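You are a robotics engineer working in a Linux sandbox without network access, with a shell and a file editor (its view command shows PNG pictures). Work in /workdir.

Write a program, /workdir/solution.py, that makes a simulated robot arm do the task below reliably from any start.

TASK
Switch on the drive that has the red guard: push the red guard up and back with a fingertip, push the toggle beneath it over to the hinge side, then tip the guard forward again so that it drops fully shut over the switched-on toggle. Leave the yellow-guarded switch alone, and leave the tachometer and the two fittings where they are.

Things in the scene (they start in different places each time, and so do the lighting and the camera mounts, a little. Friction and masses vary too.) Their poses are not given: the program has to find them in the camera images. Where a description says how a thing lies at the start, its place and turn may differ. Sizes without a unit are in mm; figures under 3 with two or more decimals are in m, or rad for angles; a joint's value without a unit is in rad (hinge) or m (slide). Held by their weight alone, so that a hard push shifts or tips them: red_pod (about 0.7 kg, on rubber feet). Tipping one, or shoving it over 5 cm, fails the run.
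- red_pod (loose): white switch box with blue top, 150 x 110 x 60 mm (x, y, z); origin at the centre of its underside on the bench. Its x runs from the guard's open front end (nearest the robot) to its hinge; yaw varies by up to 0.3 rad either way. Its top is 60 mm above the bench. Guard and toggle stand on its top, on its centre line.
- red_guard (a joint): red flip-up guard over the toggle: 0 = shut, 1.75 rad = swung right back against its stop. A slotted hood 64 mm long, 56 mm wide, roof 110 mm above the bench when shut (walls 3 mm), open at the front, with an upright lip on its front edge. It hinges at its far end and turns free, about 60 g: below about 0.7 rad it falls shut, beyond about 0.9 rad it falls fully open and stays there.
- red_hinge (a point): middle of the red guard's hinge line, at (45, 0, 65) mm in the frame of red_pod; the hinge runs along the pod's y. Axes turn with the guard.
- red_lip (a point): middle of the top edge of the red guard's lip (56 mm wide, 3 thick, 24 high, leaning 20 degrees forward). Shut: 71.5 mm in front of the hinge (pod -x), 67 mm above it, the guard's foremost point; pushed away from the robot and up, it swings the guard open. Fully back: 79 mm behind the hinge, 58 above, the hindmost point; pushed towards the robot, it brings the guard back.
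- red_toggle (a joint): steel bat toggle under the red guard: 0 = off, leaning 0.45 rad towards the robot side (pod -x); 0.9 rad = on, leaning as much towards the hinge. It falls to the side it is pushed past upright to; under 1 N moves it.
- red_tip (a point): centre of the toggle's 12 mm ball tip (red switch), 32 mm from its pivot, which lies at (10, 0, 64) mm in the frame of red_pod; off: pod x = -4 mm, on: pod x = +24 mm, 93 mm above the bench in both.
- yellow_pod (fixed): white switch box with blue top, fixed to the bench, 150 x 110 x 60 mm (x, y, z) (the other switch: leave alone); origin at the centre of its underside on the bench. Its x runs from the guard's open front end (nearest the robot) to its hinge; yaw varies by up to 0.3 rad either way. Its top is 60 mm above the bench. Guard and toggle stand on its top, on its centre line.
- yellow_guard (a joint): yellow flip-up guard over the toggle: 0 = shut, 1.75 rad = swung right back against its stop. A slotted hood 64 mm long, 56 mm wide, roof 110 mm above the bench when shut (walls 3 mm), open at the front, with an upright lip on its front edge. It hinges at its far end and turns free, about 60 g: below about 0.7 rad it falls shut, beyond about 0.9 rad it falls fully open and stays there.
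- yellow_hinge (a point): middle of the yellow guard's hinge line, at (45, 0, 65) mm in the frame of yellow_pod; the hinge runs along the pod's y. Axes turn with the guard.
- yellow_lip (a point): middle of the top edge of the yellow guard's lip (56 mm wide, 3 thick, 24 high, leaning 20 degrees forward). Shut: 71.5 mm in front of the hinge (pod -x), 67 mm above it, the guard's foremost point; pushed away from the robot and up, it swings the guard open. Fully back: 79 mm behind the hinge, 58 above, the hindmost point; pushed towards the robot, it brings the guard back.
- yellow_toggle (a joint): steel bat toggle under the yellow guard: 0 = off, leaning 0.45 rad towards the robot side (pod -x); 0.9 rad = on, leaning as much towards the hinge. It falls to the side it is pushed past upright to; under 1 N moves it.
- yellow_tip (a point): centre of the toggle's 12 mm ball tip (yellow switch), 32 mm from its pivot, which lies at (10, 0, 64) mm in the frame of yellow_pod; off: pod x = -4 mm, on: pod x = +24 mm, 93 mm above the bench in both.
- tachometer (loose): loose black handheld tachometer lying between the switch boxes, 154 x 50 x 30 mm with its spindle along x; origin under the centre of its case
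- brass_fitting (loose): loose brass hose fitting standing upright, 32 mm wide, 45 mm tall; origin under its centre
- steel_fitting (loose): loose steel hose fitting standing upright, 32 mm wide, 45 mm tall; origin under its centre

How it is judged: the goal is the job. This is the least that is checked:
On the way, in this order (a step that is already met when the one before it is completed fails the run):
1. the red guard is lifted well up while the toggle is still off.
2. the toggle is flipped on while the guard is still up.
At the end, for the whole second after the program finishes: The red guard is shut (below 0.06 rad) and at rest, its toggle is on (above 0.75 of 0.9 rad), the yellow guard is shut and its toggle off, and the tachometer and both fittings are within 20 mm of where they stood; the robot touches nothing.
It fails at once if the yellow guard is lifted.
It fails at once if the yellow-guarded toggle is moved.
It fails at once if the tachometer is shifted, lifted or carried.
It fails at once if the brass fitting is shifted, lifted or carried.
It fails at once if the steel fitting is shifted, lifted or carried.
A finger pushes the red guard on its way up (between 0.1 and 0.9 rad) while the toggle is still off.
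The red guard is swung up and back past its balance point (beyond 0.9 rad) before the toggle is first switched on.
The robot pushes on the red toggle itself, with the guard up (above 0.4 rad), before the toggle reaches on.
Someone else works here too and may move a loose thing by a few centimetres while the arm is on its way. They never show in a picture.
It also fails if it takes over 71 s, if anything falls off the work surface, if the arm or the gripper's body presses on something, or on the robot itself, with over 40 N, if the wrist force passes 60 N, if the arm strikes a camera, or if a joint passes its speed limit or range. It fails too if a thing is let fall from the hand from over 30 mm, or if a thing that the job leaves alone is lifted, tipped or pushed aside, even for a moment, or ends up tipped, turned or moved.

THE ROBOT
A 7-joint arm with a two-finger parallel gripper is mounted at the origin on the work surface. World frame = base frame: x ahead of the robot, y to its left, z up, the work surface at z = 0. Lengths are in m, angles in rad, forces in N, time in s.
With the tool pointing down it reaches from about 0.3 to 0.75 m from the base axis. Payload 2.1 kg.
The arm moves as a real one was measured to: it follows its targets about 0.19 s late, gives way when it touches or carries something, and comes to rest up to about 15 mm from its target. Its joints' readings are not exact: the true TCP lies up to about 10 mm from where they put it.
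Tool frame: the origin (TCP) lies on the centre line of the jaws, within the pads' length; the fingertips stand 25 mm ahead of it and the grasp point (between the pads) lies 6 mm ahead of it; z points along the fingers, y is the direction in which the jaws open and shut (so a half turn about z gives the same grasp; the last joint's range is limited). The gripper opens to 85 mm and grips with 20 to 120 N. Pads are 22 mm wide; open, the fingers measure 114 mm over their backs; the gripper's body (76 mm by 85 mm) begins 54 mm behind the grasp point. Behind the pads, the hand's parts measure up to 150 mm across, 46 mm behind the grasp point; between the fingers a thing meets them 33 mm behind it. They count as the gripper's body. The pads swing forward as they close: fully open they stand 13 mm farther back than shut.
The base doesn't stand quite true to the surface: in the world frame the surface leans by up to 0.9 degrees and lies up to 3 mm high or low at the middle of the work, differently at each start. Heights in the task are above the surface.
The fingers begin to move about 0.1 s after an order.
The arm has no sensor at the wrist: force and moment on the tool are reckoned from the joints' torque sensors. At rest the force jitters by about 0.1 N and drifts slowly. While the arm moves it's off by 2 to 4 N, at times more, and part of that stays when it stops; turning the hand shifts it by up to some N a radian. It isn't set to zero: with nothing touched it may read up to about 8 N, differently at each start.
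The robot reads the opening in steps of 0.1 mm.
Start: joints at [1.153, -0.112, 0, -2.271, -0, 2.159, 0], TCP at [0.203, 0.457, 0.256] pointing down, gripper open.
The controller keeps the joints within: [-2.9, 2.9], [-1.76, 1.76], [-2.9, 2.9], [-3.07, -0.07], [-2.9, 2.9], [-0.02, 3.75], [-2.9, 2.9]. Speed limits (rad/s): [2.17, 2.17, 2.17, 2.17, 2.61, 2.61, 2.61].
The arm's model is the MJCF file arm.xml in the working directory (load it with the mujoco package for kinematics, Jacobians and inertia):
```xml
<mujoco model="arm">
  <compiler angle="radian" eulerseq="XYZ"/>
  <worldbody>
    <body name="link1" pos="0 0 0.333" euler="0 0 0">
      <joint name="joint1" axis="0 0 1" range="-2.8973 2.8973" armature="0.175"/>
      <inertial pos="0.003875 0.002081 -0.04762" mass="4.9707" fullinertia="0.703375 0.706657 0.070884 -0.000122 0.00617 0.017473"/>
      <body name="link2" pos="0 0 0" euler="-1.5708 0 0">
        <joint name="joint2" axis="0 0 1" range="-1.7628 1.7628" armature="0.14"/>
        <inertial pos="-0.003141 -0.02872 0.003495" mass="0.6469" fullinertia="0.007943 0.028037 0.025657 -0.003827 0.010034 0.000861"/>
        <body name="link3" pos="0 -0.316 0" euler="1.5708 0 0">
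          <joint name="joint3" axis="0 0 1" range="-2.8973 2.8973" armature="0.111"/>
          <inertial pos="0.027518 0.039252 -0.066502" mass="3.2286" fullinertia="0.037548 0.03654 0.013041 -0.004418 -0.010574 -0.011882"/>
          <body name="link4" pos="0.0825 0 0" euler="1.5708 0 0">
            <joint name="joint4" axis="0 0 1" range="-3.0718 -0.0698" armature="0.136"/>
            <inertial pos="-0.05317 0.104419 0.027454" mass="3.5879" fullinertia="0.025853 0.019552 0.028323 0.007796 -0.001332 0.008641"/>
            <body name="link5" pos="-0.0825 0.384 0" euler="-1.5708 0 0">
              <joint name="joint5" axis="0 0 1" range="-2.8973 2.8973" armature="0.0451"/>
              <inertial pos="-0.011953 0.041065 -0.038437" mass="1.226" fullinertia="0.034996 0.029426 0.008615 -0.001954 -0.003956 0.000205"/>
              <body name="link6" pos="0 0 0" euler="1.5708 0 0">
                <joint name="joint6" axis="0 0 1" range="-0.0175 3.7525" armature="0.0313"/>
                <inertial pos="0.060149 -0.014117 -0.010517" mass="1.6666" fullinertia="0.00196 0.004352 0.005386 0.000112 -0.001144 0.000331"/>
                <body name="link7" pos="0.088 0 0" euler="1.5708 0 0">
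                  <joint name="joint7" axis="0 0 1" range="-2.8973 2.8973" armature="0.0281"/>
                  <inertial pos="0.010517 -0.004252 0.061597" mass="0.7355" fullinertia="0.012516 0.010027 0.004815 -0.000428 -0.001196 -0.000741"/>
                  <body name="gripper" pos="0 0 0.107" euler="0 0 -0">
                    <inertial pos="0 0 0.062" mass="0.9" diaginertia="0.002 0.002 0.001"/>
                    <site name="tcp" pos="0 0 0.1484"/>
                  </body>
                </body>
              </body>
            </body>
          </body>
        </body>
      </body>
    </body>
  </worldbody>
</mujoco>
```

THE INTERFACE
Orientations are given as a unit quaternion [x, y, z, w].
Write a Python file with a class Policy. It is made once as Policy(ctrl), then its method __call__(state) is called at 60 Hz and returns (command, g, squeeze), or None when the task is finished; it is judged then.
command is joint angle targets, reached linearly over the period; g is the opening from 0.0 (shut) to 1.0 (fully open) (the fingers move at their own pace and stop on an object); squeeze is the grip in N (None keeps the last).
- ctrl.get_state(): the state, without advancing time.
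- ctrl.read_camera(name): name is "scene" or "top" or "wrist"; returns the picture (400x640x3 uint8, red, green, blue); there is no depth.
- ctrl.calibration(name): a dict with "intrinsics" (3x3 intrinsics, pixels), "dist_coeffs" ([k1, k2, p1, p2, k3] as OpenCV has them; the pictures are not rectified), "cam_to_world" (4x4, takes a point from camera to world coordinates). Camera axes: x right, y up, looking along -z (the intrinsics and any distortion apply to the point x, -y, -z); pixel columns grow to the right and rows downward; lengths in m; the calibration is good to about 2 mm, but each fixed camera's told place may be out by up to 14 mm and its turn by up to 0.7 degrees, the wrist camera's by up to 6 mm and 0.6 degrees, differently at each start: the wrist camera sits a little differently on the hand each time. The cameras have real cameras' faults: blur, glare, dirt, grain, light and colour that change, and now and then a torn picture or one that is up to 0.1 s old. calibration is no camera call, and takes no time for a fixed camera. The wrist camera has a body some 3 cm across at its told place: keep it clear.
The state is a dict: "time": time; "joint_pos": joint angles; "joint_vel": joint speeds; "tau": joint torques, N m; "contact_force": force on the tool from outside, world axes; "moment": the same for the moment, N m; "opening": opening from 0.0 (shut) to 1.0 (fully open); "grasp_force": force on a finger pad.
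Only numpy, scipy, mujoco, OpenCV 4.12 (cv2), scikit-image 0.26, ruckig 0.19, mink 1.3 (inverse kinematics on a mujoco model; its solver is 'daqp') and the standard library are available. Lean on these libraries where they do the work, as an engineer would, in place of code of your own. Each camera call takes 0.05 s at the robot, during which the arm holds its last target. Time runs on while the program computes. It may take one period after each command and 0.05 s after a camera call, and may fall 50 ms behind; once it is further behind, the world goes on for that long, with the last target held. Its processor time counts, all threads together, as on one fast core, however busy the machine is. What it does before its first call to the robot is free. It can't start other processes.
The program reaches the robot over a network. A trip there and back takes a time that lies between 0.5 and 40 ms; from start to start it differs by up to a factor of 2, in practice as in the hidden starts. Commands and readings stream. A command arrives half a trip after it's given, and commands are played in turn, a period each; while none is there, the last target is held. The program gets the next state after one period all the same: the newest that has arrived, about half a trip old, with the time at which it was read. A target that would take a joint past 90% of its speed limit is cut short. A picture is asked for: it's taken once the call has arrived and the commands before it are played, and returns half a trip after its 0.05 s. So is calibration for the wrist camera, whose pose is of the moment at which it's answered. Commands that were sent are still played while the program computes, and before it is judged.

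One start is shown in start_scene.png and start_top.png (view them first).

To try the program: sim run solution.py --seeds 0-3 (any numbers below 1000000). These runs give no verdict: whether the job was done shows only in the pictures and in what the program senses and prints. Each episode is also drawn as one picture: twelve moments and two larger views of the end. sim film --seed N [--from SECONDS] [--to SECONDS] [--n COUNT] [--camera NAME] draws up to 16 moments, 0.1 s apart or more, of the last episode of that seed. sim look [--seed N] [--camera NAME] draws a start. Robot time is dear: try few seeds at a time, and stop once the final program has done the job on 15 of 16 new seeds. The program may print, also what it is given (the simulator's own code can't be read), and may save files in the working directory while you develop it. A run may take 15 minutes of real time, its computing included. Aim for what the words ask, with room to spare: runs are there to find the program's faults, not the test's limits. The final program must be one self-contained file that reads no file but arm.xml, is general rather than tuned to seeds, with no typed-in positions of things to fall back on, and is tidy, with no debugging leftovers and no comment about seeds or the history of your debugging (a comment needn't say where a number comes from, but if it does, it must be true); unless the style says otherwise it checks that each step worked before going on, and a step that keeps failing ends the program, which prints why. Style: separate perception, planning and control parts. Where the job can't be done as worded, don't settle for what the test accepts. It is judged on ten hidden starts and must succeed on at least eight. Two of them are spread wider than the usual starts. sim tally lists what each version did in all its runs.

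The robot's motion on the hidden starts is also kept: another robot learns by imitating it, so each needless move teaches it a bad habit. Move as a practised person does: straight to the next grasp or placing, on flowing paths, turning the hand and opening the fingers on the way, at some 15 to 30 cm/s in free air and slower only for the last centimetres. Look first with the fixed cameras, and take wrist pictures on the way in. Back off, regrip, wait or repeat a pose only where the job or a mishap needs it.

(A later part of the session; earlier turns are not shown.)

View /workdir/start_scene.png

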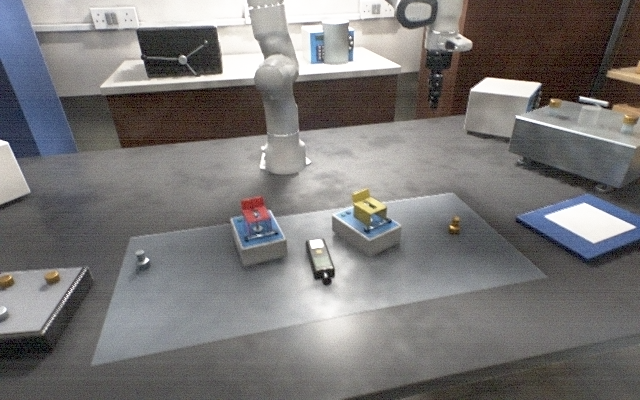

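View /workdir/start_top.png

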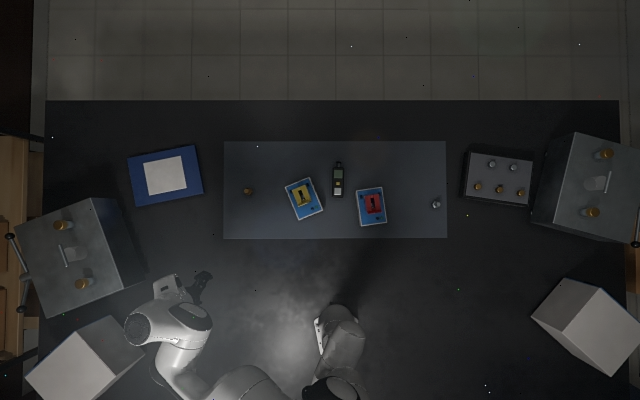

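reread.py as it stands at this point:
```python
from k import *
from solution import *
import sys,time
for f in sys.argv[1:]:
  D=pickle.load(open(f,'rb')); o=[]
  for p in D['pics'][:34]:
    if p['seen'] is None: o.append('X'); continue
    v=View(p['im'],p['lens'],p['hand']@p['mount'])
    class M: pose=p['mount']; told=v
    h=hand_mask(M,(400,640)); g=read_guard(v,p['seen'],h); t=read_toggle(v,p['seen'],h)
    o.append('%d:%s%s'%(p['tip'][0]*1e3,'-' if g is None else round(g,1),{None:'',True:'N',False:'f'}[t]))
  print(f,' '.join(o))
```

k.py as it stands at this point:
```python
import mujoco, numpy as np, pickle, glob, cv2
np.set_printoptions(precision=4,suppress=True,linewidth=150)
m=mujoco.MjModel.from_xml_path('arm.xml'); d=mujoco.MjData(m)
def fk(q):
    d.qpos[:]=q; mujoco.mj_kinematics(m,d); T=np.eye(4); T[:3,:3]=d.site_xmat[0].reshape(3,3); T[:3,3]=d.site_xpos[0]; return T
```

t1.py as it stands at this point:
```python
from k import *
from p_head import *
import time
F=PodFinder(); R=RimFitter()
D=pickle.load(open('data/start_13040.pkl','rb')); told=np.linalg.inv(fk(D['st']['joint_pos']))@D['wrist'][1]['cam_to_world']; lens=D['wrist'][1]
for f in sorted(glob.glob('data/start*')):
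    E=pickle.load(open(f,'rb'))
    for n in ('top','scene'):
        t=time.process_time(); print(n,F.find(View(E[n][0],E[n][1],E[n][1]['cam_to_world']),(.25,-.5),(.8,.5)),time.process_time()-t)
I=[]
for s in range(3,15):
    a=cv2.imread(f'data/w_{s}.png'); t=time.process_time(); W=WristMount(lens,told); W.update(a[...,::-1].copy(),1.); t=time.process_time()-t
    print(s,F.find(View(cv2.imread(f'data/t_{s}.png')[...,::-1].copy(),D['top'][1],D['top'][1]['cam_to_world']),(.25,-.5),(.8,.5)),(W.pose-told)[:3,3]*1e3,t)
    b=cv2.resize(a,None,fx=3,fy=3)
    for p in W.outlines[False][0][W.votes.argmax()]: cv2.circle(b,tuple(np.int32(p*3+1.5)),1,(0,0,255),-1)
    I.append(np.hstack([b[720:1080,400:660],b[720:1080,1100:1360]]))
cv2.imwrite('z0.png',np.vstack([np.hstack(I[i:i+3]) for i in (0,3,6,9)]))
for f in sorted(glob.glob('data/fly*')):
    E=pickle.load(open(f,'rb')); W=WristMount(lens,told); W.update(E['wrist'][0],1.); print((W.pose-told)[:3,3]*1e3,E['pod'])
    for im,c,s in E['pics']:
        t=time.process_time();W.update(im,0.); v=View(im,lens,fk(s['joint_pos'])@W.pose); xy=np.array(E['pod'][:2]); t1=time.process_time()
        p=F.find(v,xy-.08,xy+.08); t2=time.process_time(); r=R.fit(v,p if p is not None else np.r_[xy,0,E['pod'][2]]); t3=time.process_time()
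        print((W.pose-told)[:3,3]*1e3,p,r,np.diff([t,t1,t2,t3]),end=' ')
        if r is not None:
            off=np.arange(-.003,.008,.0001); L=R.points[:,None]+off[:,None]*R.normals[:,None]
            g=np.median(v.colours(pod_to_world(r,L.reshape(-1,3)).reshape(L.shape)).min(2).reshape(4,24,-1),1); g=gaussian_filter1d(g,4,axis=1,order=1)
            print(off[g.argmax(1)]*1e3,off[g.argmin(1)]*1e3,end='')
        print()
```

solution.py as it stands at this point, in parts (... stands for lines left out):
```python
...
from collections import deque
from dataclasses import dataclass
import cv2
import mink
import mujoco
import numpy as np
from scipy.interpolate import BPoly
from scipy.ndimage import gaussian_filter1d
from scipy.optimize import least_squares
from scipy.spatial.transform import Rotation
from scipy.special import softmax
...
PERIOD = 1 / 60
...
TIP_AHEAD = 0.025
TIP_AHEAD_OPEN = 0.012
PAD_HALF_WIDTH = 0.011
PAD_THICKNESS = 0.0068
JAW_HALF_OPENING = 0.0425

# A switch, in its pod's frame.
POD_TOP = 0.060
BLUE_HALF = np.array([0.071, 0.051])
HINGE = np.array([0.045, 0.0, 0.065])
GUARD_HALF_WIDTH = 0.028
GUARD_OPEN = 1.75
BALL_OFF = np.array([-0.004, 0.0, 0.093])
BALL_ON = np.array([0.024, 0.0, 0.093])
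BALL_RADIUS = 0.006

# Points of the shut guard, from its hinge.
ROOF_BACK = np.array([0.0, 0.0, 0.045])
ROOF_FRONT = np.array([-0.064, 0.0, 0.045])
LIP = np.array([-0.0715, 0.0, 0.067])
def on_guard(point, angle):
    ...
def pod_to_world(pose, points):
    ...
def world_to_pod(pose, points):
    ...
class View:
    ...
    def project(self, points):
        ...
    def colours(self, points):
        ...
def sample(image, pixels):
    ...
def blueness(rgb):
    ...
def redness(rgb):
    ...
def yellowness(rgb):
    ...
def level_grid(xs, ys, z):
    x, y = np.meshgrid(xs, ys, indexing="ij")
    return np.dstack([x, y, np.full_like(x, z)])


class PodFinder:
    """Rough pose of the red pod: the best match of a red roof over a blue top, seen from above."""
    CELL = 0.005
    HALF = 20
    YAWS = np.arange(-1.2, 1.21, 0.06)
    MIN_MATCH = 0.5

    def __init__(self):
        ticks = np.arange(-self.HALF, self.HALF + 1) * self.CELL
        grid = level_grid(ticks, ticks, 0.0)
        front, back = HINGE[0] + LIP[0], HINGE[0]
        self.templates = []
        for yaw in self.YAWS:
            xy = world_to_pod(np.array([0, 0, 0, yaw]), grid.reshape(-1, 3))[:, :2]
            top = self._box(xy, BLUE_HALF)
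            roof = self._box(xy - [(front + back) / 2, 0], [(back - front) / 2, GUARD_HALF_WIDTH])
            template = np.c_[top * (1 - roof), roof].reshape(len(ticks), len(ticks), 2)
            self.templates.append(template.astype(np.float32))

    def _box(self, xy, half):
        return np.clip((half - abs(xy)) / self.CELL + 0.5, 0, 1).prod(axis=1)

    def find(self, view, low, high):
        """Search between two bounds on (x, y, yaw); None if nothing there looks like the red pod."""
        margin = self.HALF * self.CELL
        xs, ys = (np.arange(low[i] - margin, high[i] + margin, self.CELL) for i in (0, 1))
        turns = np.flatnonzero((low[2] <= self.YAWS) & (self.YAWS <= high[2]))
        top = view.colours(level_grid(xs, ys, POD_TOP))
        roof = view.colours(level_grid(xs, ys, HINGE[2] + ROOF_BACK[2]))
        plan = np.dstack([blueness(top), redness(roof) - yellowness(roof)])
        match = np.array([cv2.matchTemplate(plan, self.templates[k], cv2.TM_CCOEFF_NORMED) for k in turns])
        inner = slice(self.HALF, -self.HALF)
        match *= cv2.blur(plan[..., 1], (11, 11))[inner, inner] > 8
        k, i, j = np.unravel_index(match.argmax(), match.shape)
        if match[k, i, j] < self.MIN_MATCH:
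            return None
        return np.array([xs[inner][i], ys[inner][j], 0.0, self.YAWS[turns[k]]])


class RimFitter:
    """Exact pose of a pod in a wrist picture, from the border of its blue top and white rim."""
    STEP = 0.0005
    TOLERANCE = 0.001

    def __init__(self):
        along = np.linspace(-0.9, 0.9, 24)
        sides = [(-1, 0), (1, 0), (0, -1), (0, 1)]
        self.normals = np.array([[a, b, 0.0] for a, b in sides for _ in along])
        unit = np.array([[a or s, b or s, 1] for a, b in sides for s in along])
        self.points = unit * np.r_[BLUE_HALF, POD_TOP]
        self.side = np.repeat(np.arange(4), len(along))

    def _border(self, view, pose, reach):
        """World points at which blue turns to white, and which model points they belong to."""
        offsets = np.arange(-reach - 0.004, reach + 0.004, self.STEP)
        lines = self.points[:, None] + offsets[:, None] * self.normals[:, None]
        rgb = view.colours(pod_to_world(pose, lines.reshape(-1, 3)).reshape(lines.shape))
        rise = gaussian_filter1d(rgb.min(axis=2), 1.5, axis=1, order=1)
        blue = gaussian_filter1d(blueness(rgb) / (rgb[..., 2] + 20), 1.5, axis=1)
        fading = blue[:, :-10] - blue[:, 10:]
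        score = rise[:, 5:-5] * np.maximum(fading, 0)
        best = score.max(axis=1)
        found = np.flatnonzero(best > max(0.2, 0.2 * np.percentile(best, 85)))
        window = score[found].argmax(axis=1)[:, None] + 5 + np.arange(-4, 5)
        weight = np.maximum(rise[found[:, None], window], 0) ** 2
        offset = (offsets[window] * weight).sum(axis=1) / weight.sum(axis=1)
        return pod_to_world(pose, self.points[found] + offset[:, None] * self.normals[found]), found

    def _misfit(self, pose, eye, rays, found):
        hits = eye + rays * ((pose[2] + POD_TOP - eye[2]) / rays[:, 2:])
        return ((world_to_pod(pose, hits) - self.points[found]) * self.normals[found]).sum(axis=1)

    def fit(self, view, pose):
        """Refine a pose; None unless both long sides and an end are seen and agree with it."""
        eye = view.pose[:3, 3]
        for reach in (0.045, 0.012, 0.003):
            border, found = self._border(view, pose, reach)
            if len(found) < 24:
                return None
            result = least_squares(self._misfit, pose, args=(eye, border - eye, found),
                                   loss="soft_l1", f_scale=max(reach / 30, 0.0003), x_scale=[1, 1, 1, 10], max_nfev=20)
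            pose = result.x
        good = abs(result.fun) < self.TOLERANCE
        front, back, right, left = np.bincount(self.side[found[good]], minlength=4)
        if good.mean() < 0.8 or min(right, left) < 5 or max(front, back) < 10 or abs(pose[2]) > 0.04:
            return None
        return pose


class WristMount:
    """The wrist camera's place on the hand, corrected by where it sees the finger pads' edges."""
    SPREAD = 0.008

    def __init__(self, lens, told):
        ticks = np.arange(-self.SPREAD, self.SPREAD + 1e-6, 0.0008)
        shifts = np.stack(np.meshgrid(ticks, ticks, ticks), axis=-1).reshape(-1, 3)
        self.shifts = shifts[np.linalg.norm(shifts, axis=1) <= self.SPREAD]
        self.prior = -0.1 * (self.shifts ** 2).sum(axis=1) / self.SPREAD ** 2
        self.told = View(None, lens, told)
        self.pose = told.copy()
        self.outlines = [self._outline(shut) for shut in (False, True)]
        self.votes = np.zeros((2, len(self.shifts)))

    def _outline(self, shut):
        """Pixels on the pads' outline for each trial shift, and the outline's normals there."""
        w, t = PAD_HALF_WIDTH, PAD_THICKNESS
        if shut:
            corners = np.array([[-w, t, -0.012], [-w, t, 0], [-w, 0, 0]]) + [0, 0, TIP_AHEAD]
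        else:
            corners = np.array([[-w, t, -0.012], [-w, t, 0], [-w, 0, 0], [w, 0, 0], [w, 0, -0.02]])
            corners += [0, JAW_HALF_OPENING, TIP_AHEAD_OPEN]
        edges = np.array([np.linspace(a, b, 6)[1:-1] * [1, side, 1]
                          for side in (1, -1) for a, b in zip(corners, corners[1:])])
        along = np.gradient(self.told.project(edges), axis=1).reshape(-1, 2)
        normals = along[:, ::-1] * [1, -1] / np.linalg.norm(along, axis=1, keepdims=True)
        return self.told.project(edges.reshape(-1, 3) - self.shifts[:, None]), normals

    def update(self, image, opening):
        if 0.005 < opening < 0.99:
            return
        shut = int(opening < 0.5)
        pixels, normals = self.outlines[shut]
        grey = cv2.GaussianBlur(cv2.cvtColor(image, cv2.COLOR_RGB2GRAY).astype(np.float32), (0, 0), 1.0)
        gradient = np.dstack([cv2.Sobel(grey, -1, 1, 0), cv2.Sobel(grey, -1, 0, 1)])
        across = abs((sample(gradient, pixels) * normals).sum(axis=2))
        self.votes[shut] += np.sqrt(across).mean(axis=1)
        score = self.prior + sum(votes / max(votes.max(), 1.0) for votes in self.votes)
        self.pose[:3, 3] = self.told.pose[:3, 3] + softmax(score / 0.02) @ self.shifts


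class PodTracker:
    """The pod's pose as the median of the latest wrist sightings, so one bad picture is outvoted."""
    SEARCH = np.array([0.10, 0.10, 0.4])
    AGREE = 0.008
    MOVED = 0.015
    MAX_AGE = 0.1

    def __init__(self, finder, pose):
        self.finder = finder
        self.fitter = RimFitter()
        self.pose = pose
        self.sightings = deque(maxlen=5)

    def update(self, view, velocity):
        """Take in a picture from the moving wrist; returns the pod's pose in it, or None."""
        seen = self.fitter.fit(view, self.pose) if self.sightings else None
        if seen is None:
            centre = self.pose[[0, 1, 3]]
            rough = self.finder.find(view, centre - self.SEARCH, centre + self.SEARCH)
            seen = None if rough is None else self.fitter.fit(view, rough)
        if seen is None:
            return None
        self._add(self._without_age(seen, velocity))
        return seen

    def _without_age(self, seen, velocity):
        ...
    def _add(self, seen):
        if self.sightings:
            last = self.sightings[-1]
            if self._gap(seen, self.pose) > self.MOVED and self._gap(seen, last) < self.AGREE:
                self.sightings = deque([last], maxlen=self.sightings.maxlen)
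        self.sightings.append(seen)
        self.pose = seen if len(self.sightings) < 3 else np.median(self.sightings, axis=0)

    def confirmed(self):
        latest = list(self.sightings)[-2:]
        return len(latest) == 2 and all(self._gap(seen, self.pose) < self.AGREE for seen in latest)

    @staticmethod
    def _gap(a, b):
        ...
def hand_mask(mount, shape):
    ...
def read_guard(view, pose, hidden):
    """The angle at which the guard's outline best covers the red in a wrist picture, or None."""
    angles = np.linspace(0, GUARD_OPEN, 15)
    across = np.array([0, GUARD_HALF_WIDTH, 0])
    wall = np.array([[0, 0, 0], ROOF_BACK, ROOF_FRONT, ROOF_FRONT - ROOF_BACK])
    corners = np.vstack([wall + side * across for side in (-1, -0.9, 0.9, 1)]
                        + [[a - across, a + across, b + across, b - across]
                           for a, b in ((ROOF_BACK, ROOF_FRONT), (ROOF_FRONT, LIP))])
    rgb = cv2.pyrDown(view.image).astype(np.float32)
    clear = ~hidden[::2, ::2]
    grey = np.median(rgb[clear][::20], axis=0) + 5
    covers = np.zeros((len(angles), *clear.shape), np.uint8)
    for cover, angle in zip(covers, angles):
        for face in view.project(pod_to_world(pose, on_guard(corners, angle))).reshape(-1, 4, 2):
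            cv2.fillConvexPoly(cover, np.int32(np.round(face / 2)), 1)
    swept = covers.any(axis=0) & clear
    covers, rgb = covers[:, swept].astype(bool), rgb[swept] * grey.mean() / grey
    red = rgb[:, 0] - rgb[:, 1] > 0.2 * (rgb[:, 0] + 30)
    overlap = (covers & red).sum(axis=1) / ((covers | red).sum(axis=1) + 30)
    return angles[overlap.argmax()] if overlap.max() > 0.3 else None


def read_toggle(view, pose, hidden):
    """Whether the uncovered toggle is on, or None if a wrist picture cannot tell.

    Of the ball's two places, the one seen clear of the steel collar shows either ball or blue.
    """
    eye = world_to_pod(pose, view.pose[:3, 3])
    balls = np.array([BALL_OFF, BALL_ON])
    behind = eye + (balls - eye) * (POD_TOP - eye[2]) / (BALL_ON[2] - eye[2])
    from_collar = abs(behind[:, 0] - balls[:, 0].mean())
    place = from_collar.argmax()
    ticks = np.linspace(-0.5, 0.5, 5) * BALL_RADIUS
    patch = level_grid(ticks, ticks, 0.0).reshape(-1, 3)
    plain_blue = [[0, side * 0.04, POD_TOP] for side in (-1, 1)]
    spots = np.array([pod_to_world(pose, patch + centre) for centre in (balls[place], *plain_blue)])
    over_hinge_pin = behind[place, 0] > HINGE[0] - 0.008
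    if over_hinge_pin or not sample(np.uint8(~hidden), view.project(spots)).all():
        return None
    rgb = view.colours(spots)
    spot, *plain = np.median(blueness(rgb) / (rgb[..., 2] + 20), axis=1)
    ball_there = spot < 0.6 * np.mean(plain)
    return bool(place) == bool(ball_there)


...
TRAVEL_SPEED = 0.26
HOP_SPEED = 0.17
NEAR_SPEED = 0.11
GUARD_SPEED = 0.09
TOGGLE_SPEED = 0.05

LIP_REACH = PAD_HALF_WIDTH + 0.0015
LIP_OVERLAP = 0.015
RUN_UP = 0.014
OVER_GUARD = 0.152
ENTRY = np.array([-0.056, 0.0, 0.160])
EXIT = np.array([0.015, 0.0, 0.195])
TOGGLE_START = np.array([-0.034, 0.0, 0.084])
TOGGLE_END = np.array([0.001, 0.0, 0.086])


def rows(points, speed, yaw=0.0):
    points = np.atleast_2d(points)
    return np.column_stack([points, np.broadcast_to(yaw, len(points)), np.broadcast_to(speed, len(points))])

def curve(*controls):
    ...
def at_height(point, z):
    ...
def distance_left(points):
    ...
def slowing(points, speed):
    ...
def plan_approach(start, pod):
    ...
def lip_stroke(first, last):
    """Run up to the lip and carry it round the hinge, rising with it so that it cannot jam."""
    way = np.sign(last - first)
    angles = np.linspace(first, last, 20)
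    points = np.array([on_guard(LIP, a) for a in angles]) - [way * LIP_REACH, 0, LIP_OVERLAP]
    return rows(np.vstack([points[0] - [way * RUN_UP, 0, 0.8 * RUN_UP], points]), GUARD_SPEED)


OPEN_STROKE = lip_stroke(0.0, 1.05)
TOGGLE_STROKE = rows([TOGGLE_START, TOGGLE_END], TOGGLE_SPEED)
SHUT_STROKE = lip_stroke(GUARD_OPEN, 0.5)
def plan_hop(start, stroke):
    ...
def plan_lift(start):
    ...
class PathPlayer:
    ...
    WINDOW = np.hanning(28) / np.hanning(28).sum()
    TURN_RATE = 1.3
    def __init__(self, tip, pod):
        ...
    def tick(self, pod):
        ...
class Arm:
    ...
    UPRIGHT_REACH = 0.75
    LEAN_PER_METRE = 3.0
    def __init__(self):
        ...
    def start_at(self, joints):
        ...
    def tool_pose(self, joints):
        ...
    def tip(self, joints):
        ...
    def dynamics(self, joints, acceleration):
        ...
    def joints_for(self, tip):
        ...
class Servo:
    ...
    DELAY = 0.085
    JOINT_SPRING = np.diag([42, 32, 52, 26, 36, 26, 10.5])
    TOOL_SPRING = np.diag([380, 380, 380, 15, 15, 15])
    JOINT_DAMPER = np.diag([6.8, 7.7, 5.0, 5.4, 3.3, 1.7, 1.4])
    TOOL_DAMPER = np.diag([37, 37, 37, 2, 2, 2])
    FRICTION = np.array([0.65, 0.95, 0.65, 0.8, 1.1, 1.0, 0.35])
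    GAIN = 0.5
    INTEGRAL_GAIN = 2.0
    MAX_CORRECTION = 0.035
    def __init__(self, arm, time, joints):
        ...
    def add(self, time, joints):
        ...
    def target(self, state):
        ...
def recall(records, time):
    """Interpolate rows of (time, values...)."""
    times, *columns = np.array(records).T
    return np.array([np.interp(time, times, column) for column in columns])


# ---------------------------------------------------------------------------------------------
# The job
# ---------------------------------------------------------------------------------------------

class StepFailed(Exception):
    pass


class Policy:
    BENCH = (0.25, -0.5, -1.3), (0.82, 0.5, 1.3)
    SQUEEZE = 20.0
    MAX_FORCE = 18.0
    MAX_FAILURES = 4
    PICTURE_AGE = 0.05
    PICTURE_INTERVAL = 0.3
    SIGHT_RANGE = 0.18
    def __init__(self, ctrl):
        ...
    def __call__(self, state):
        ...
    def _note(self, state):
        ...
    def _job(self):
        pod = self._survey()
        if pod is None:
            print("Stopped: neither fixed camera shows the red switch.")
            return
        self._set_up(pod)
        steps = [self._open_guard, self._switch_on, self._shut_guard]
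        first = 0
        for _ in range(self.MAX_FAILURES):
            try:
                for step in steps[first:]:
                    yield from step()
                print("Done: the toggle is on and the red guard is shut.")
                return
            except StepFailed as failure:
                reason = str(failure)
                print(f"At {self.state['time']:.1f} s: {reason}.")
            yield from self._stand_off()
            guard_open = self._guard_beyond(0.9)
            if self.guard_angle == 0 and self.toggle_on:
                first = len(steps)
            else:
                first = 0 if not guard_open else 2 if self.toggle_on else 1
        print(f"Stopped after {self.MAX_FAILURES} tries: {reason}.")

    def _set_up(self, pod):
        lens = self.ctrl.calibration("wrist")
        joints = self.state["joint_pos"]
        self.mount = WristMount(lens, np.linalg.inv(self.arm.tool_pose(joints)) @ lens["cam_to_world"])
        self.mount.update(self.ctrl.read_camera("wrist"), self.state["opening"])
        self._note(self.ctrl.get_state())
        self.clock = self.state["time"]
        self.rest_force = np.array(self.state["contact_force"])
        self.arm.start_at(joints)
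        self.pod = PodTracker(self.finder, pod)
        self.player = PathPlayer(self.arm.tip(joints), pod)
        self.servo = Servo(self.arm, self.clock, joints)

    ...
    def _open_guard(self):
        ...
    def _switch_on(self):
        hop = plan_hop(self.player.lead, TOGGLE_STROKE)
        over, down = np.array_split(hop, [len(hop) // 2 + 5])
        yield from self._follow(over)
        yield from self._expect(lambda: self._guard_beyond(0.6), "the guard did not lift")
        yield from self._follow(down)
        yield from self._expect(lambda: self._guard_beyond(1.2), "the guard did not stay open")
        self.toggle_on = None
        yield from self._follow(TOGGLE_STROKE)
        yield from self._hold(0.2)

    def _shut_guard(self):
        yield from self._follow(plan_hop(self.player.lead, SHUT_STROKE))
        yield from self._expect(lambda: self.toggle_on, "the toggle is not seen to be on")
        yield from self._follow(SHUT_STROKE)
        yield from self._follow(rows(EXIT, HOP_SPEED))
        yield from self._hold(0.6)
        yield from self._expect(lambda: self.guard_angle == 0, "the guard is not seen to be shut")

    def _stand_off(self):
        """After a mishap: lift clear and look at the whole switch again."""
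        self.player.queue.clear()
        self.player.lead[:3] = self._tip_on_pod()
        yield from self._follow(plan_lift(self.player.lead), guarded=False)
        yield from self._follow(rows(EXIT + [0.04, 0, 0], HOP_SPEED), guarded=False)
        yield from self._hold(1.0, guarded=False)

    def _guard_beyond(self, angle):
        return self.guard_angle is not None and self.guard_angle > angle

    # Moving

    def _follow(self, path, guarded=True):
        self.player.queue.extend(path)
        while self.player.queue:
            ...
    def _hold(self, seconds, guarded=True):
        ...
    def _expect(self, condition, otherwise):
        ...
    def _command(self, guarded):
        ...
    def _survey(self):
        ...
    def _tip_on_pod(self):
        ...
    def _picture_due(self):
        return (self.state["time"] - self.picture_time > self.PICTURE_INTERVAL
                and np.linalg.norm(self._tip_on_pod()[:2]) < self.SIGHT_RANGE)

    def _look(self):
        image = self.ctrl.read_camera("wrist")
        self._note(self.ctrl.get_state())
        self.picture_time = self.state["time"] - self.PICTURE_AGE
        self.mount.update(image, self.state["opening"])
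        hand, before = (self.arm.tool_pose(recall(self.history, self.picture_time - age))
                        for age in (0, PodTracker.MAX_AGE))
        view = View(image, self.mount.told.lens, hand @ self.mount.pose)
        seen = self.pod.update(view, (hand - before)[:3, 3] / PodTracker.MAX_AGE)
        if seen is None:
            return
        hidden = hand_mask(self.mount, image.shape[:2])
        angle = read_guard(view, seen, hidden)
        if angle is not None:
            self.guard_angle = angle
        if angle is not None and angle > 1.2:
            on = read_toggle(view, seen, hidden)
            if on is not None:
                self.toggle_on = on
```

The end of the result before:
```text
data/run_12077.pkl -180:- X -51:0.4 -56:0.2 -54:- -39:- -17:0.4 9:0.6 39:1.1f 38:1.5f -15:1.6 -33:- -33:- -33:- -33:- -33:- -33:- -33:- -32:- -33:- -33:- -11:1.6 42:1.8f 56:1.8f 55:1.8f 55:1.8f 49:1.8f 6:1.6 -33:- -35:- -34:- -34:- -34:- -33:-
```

```bash
cd /workdir; python - <<'E'
s=open('solution.py').read()
a=s.index("        steps = [self._open_guard"); b=s.index("    def _set_up")
s=s[:a]+'''        steps = [self._open_guard, self._switch_on, self._shut_guard]
        for _ in range(self.MAX_TRIES):
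            try:
                for step in steps:
                    yield from step()
                print("Done: the toggle is on and the red guard is shut.")
                return
            except StepFailed as failure:
                reason = str(failure)
                print(f"At {self.state['time']:.1f} s: {reason}.")
            yield from self._stand_off()
            steps = self._steps_left()
        print(f"Stopped after {self.MAX_TRIES} tries: {reason}.")

    def _steps_left(self):
        if self._guard_is_open():
            return [self._shut_guard] if self.toggle_on else [self._switch_on, self._shut_guard]
        if self._guard_is_shut() and self.toggle_on:
            return []
        return [self._open_guard, self._switch_on, self._shut_guard]

'''+s[b:]
s=s.replace("MAX_FAILURES","MAX_TRIES")
s=s.replace('''        yield from self._expect(lambda: self._guard_beyond(0.6), "the guard did not lift")
        yield from self._follow(down)
        yield from self._expect(lambda: self._guard_beyond(1.2), "the guard did not stay open")
        self.toggle_on = None
''','''        yield from self._expect(self._guard_is_open, "the guard is not seen to be open")
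        yield from self._follow(down)
''').replace("lambda: self.guard_angle == 0,","self._guard_is_shut,")
s=s.replace('''    def _guard_beyond(self, angle):
        return self.guard_angle is not None and self.guard_angle > angle
''','''    def _guard_is_open(self):
        return self.guard_angle is not None and self.guard_angle > GUARD_BALANCE

    def _guard_is_shut(self):
        return self.guard_angle == 0
''').replace("GUARD_OPEN = 1.75","GUARD_BALANCE = 0.9\nGUARD_OPEN = 1.75")
s=s.replace("sum(axis=1) + 30)","sum(axis=1) + 100)")
s=s.replace('''        return (self.state["time"] - self.picture_time > self.PICTURE_INTERVAL
                and np.linalg.norm(self._tip_on_pod()[:2]) < self.SIGHT_RANGE)
''','''        tip = self._tip_on_pod()
        in_sight = np.linalg.norm(tip[:2] - ENTRY[:2]) < self.SIGHT_RANGE
        at_toggle = tip[2] < BALL_ON[2] + BALL_RADIUS
        return in_sight and not at_toggle and self.state["time"] - self.picture_time > self.PICTURE_INTERVAL
''').replace("SIGHT_RANGE = 0.18","SIGHT_RANGE = 0.16")
open('solution.py','w').write(s)
E
python reread.py data/run_12077.pkl; cat solution.py logger.txt > dev.py; sim run dev.py --seeds 0 | tee out.txt; python show.py $(grep -o 'data/run.*pkl' out.txt)
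```

View /workdir/z0.png

View /workdir/z1.png

```text
data/run_12077.pkl -180:- X -51:0.0 -56:0.2 -54:- -39:- -17:0.2 9:0.6 39:1.1f 38:1.5f -15:- -33:- -33:- -33:- -33:- -33:- -33:- -33:- -32:- -33:- -33:- -11:1.6 42:1.8f 56:1.8f 55:1.8f 55:1.8f 49:1.8f 6:1.6 -33:- -35:- -34:- -34:- -34:- -33:-
seed 0: ran (11.57 s, 0.23 s of it while the program computed)
  peaks (forces smoothed over 0.04 s; joint_speed as a share of its limit): {'wrist_N': 4.45, 'joint_speed': 0.41}
  printed:
    Done: the toggle is on and the red guard is shut.
    data/run_12077.pkl
seed 0 drawn, picture: /workdir/pics/film_8_0.png
1 run
1.64 tip [-210.1   82.9  239.6] seen [ 598.5  183.7  -10.2 -141.4] mount [-4.1  1.5  3.5] None None
1.95 tip [-129.3   42.   228.4] seen None mount [-4.1  1.6  3.4] None None
2.27 tip [-66.2  11.  204.5] seen [ 599.5  180.    -7.6 -133.7] mount [-4.2  1.6  3.4] 0.0 None
2.59 tip [-55.2  -1.1 169.3] seen [ 589.6  191.2    0.7 -129.1] mount [-4.1  1.6  3.4] 0.0 None
2.92 tip [-44.1  -6.8 125.3] seen [ 589.1  191.4    2.  -130.4] mount [-4.2  1.6  3.4] 0.0 None
3.25 tip [-48.2   0.2 106.7] seen [ 588.9  191.6    3.  -128.8] mount [-4.2  1.5  3.5] 0.0 None
3.58 tip [-27.6   0.4 128.4] seen [ 588.8  191.4    2.4 -129.8] mount [-4.2  1.5  3.5] 0.125 None
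3.9 tip [ -3.6  -0.5 140.9] seen [ 588.2  192.2    1.5 -128.2] mount [-4.2  1.5  3.5] 0.375 None
4.23 tip [ 27.   -0.5 148.3] seen [ 588.6  192.7    1.7 -129.5] mount [-4.2  1.6  3.5] 0.875 None
4.56 tip [ 50.9  -0.3 147.8] seen [ 588.9  193.6    2.4 -128.3] mount [-4.2  1.6  3.5] 1.25 False
4.88 tip [  7.8   2.2 152.4] seen [ 588.9  192.7    1.  -127.9] mount [-4.2  1.6  3.6] 1.75 False
5.22 tip [-32.9  -1.9 126.3] seen [ 589.2  191.5    1.5 -129.3] mount [-4.2  1.6  3.6] 1.75 False
6.66 tip [  4.9   1.6 109.2] seen [ 587.2  192.5    1.9 -128.3] mount [-4.2  1.6  3.6] 1.75 False
6.98 tip [ 33.1  -2.2 150.1] seen [ 587.9  193.     1.1 -127. ] mount [-4.2  1.6  3.6] 1.75 False
7.32 tip [ 91.3  -0.6 151.6] seen [ 562.   197.5   -0.4 -127.2] mount [-4.2  1.5  3.6] 1.625 True
8.81 tip [ 96.8  -0.4 140.6] seen [ 570.5  198.    -2.5 -126.9] mount [-4.2  1.5  3.6] 1.75 True
9.12 tip [ 68.7  -0.6 145.3] seen [ 587.6  193.9    0.2 -126.7] mount [-4.2  1.5  3.6] 1.0 True
9.43 tip [ 39.5  -0.5 146.1] seen [ 587.1  193.5    0.4 -127.8] mount [-4.2  1.5  3.6] 0.75 True
9.74 tip [ 20.5  -0.3 165.2] seen [ 588.1  192.7    0.6 -130.1] mount [-4.2  1.5  3.6] 0.25 True
10.05 tip [ 12.4  -1.6 196.9] seen [ 588.   192.3    0.4 -129.2] mount [-4.2  1.5  3.6] 0.0 True
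```

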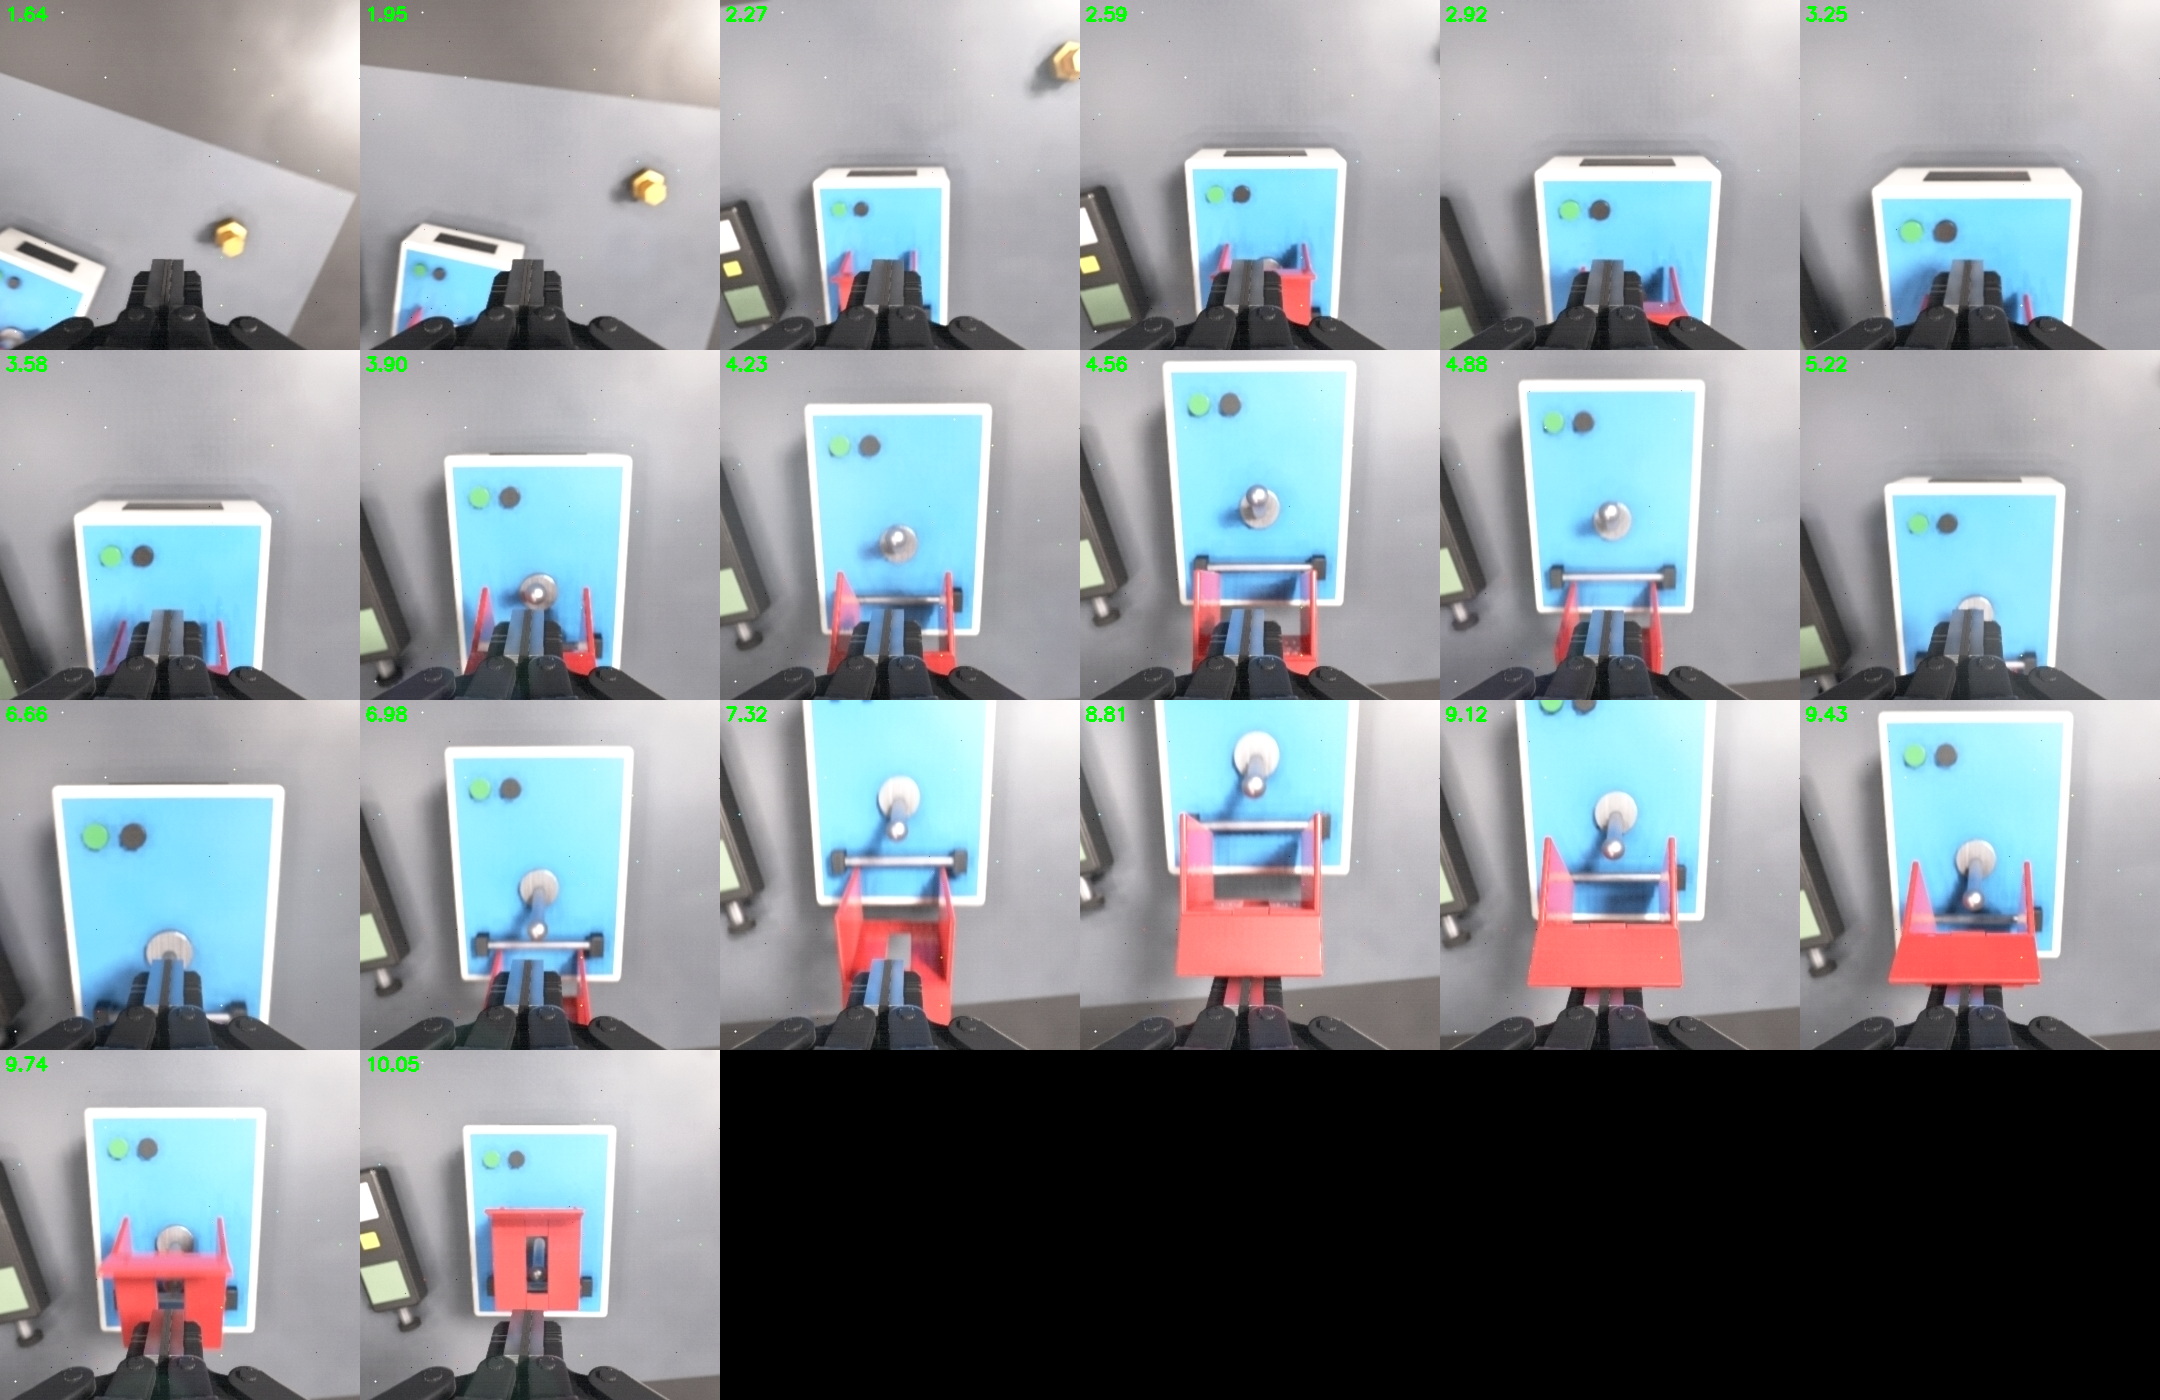

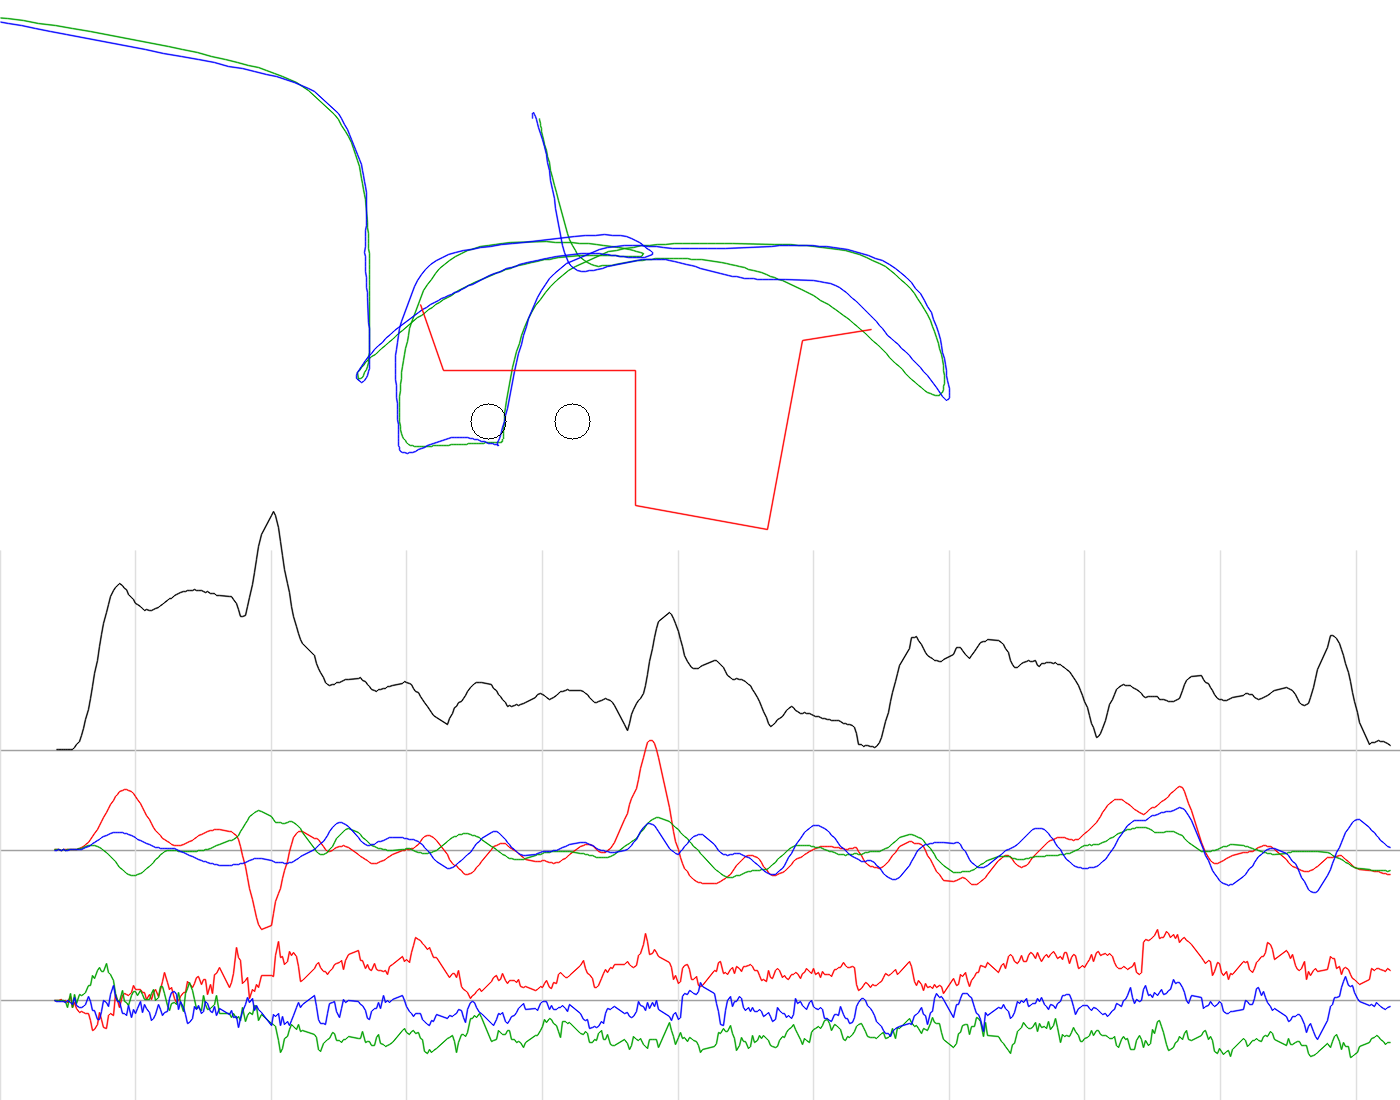

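```bash
cd /workdir; python - <<'E'
s=open('solution.py').read()
def rep(a,b):
    global s
    assert a in s,a
    s=s.replace(a,b)
rep('''        along = np.linspace(-0.9, 0.9, 24)
        sides = [(-1, 0), (1, 0), (0, -1), (0, 1)]
        self.normals = np.array([[a, b, 0.0] for a, b in sides for _ in along])
        unit = np.array([[a or s, b or s, 1] for a, b in sides for s in along])
        self.points = unit * np.r_[BLUE_HALF, POD_TOP]
        self.side = np.repeat(np.arange(4), len(along))
''','''        along = np.linspace(-0.9, 0.9, 24)
        beside_pin = np.outer([-1, 1], np.linspace(0.7, 0.92, 12)).ravel()  # the hinge pin looks like rim
        unit = ([[-1, s, 1] for s in along] + [[1, s, 1] for s in beside_pin]
                + [[s, -1, 1] for s in along] + [[s, 1, 1] for s in along])
        self.points = np.array(unit) * np.r_[BLUE_HALF, POD_TOP]
        self.side = np.repeat(np.arange(4), len(along))
        self.normals = np.array([[-1.0, 0, 0], [1, 0, 0], [0, -1, 0], [0, 1, 0]])[self.side]
''')
rep("self._add(self._without_age(seen, velocity))","self._add(self._without_age(seen, velocity), 1 / (self.SLOW ** 2 + velocity @ velocity))")
a=s.index("    def _add("); b=s.index("    def confirmed")
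s=s[:a]+'''    def _add(self, seen, weight):
        moved = (self.sightings and self._gap(seen, self.pose) > self.MOVED
                 and self._gap(seen, self.sightings[-1]) < self.AGREE)
        keep = 1 if moved else self.MEMORY - 1
        self.sightings = self.sightings[-keep:] + [seen]
        self.weights = [self.FADING * w for w in self.weights[-keep:]] + [weight]
        self.pose = np.quantile(self.sightings, 0.5, axis=0, weights=self.weights, method="inverted_cdf")

'''+s[b:]
rep("        self.sightings = deque(maxlen=5)\n","        self.sightings = []\n        self.weights = []\n")
rep("    MAX_AGE = 0.1\n","    MAX_AGE = 0.1\n    MEMORY = 5\n    FADING = 0.85\n    SLOW = 0.08\n")
rep('''"""The pod's pose as the median of the latest wrist sightings, so one bad picture is outvoted."""''','''"""The pod's pose as a median of wrist sightings, in which recent and slow ones count most."""''')
rep('''    """Run up to the lip and carry it round the hinge, rising with it so that it cannot jam."""''','''    """Run up to the lip and carry it round the hinge, at first rising faster than it so as not to jam."""''')
rep('''    points = np.array([on_guard(LIP, a) for a in angles]) - [way * LIP_REACH, 0, LIP_OVERLAP]
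    return rows(np.vstack([points[0] - [way * RUN_UP, 0, 0.8 * RUN_UP], points]), GUARD_SPEED)''','''    overlaps = np.interp(abs(angles - first), [0, 0.5], LIP_OVERLAP)
    points = np.array([on_guard(LIP, a) - [way * LIP_REACH, 0, o] for a, o in zip(angles, overlaps)])
    return rows(np.vstack([points[0] - [way * RUN_UP, 0, RUN_UP], points]), GUARD_SPEED)''')
rep("LIP_OVERLAP = 0.015","LIP_OVERLAP = (0.022, 0.015)")
rep("[0.001, 0.0, 0.086]","[0.002, 0.0, 0.085]")
rep("HINGE[0] - 0.008","HINGE[0] - 0.006")
rep("in_sight = np.linalg.norm(tip[:2] - ENTRY[:2]) < self.SIGHT_RANGE","in_sight = np.all(abs(tip[:2]) < self.SIGHT_RANGE)")
rep("SIGHT_RANGE = 0.16","SIGHT_RANGE = (0.12, 0.13)")
rep('''        yield from self._hold(0.2)
''','''        yield from self._hold(0.2)
        self.toggle_on = None
''')
rep('''        yield from self._expect(lambda: self.toggle_on, "the toggle is not seen to be on")
        yield from self._follow(SHUT_STROKE)
''','''        if self.toggle_on is False:
            raise StepFailed("the toggle is still off")
        short_of_balance, beyond = np.array_split(SHUT_STROKE, 2)
        yield from self._follow(short_of_balance)
        yield from self._expect(lambda: self.toggle_on, "the toggle is not seen to be on")
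        yield from self._follow(beyond)
''')
rep("angle is not None and angle > 1.2","angle is not None and angle > GUARD_BALANCE")
open('solution.py','w').write(s)
E
cat > refit.py <<'E'
from k import *
from solution import *
import sys
R=RimFitter(); rng=np.random.default_rng(0)
for f in sys.argv[1:]:
  D=pickle.load(open(f,'rb')); pod=D['pics'][-1]['pod']; o=[]
  for p in D['pics'][:30]:
    v=View(p['im'],p['lens'],p['hand']@p['mount']); r=R.fit(v,pod)
    rs=[R.fit(v,pod+np.r_[.04*np.cos(a),.04*np.sin(a),0,rng.uniform(-.15,.15)]) for a in np.arange(8)*np.pi/4]
    o.append(('X' if r is None else '%d'%(1e3*np.linalg.norm((r-pod)[:3])))+':'+''.join('x' if x is None else '.' if r is not None and np.linalg.norm((x-r)[:3])<.003 else 'W' for x in rs))
  print(f,*o)
E
python refit.py data/run_12077.pkl
for s in $(seq 15 70); do p=$(sim look --seed $s --camera top | awk '{print $2}'); mv $p data/t_$s.png; done
cat > lay.py <<'E'
from k import *
import solution as S
D=pickle.load(open('data/start_13040.pkl','rb')); F=S.PodFinder(); o=[]
path=np.c_[np.linspace(-.056,.15,30),np.zeros((30,2))]; G=S.level_grid(np.linspace(-.028,.045,8),np.linspace(-.028,.028,6),0).reshape(-1,3)
for s in range(3,71):
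    v=S.View(cv2.imread(f'data/t_{s}.png')[...,::-1].copy(),D['top'][1],D['top'][1]['cam_to_world'])
    r=F.find(v,*S.Policy.BENCH); S.redness,S.yellowness=S.yellowness,S.redness; y=F.find(v,*S.Policy.BENCH); S.redness,S.yellowness=S.yellowness,S.redness
    if r is None or y is None: print('miss',s,r,y); continue
    g=S.world_to_pod(r,S.pod_to_world(y,G)); d=np.linalg.norm(g[:,None]-path,axis=2)
    o.append([s,*r[[0,1,3]],*y[[0,1,3]],np.linalg.norm((r-y)[:2]),d.min(),*g[d.min(1).argmin(),:2]])
o=np.array(o); print(o[o[:,8].argsort()][:10]); print(o.min(0),o.max(0),o[o.argmin(0),0],o[o.argmax(0),0],sep='\n'); print(o[np.hypot(o[:,1],o[:,2]).argsort()[[0,1,-2,-1]]])
E
python lay.py
```

```text
data/run_12077.pkl X:xxxWxxxx X:xxxxxxxx 19:..x.x... 3:........ 3:........ 3:........ 10:........ 1:........ 1:........ 5:....x.x. 13:x....... 10:........ 2:........ 1:........ 1:..xx.xx. X:xxWxWWWx X:xxxxxxxx 1:........ 2:........ 2:........
[[23.      0.565   0.11   -0.66    0.585  -0.09    0.18    0.201   0.0936  0.1476 -0.0935]
 [11.      0.595   0.135  -0.66    0.575  -0.07   -0.36    0.206   0.1342  0.1446 -0.1342]
 [ 5.      0.605  -0.1    -0.3     0.615   0.08   -0.48    0.1803  0.1393 -0.0044  0.1393]
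 [13.      0.52   -0.09    0.      0.675   0.105  -0.72    0.2491  0.1457  0.1704  0.1443]
 [28.      0.51    0.1    -0.42    0.44   -0.095   0.84    0.2072  0.1552  0.0027 -0.1552]
 [21.      0.525   0.12   -0.12    0.46   -0.07   -0.18    0.2008  0.1672 -0.0681 -0.1668]
 [34.      0.52    0.08    0.      0.505  -0.13    0.24    0.2105  0.1721  0.0221 -0.1721]
 [33.      0.495  -0.135   0.18    0.63    0.105  -0.3     0.2754  0.1745  0.2028  0.1663]
 [ 9.      0.56   -0.04    0.      0.525   0.175   0.3     0.2178  0.18   -0.0535  0.18  ]
 [31.      0.575  -0.165   0.36    0.595   0.095  -0.66    0.2608  0.1833  0.11    0.1833]]
[ 3.      0.425  -0.32   -0.66    0.42   -0.335  -0.72    0.1803  0.0936 -0.368  -0.4984]
[70.      0.675   0.275   0.66    0.675   0.33    0.84    0.57    0.5008  0.3281  0.4781]
[ 3. 24. 35. 11. 53. 38. 13.  5. 23. 12. 46.]
[70. 14. 50. 14. 13. 59. 28. 12. 46. 15. 61.]
[[16.      0.43   -0.185   0.06    0.505   0.185   0.36    0.3775  0.3298  0.0786  0.3298]
 [65.      0.46   -0.09   -0.06    0.445   0.26   -0.36    0.3503  0.3084 -0.0012  0.3084]
 [17.      0.645   0.225   0.06    0.52   -0.16   -0.12    0.4048  0.3592 -0.1191 -0.3536]
 [14.      0.675  -0.11    0.66    0.545   0.225  -0.06    0.3593  0.2937  0.1181  0.2936]]
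```

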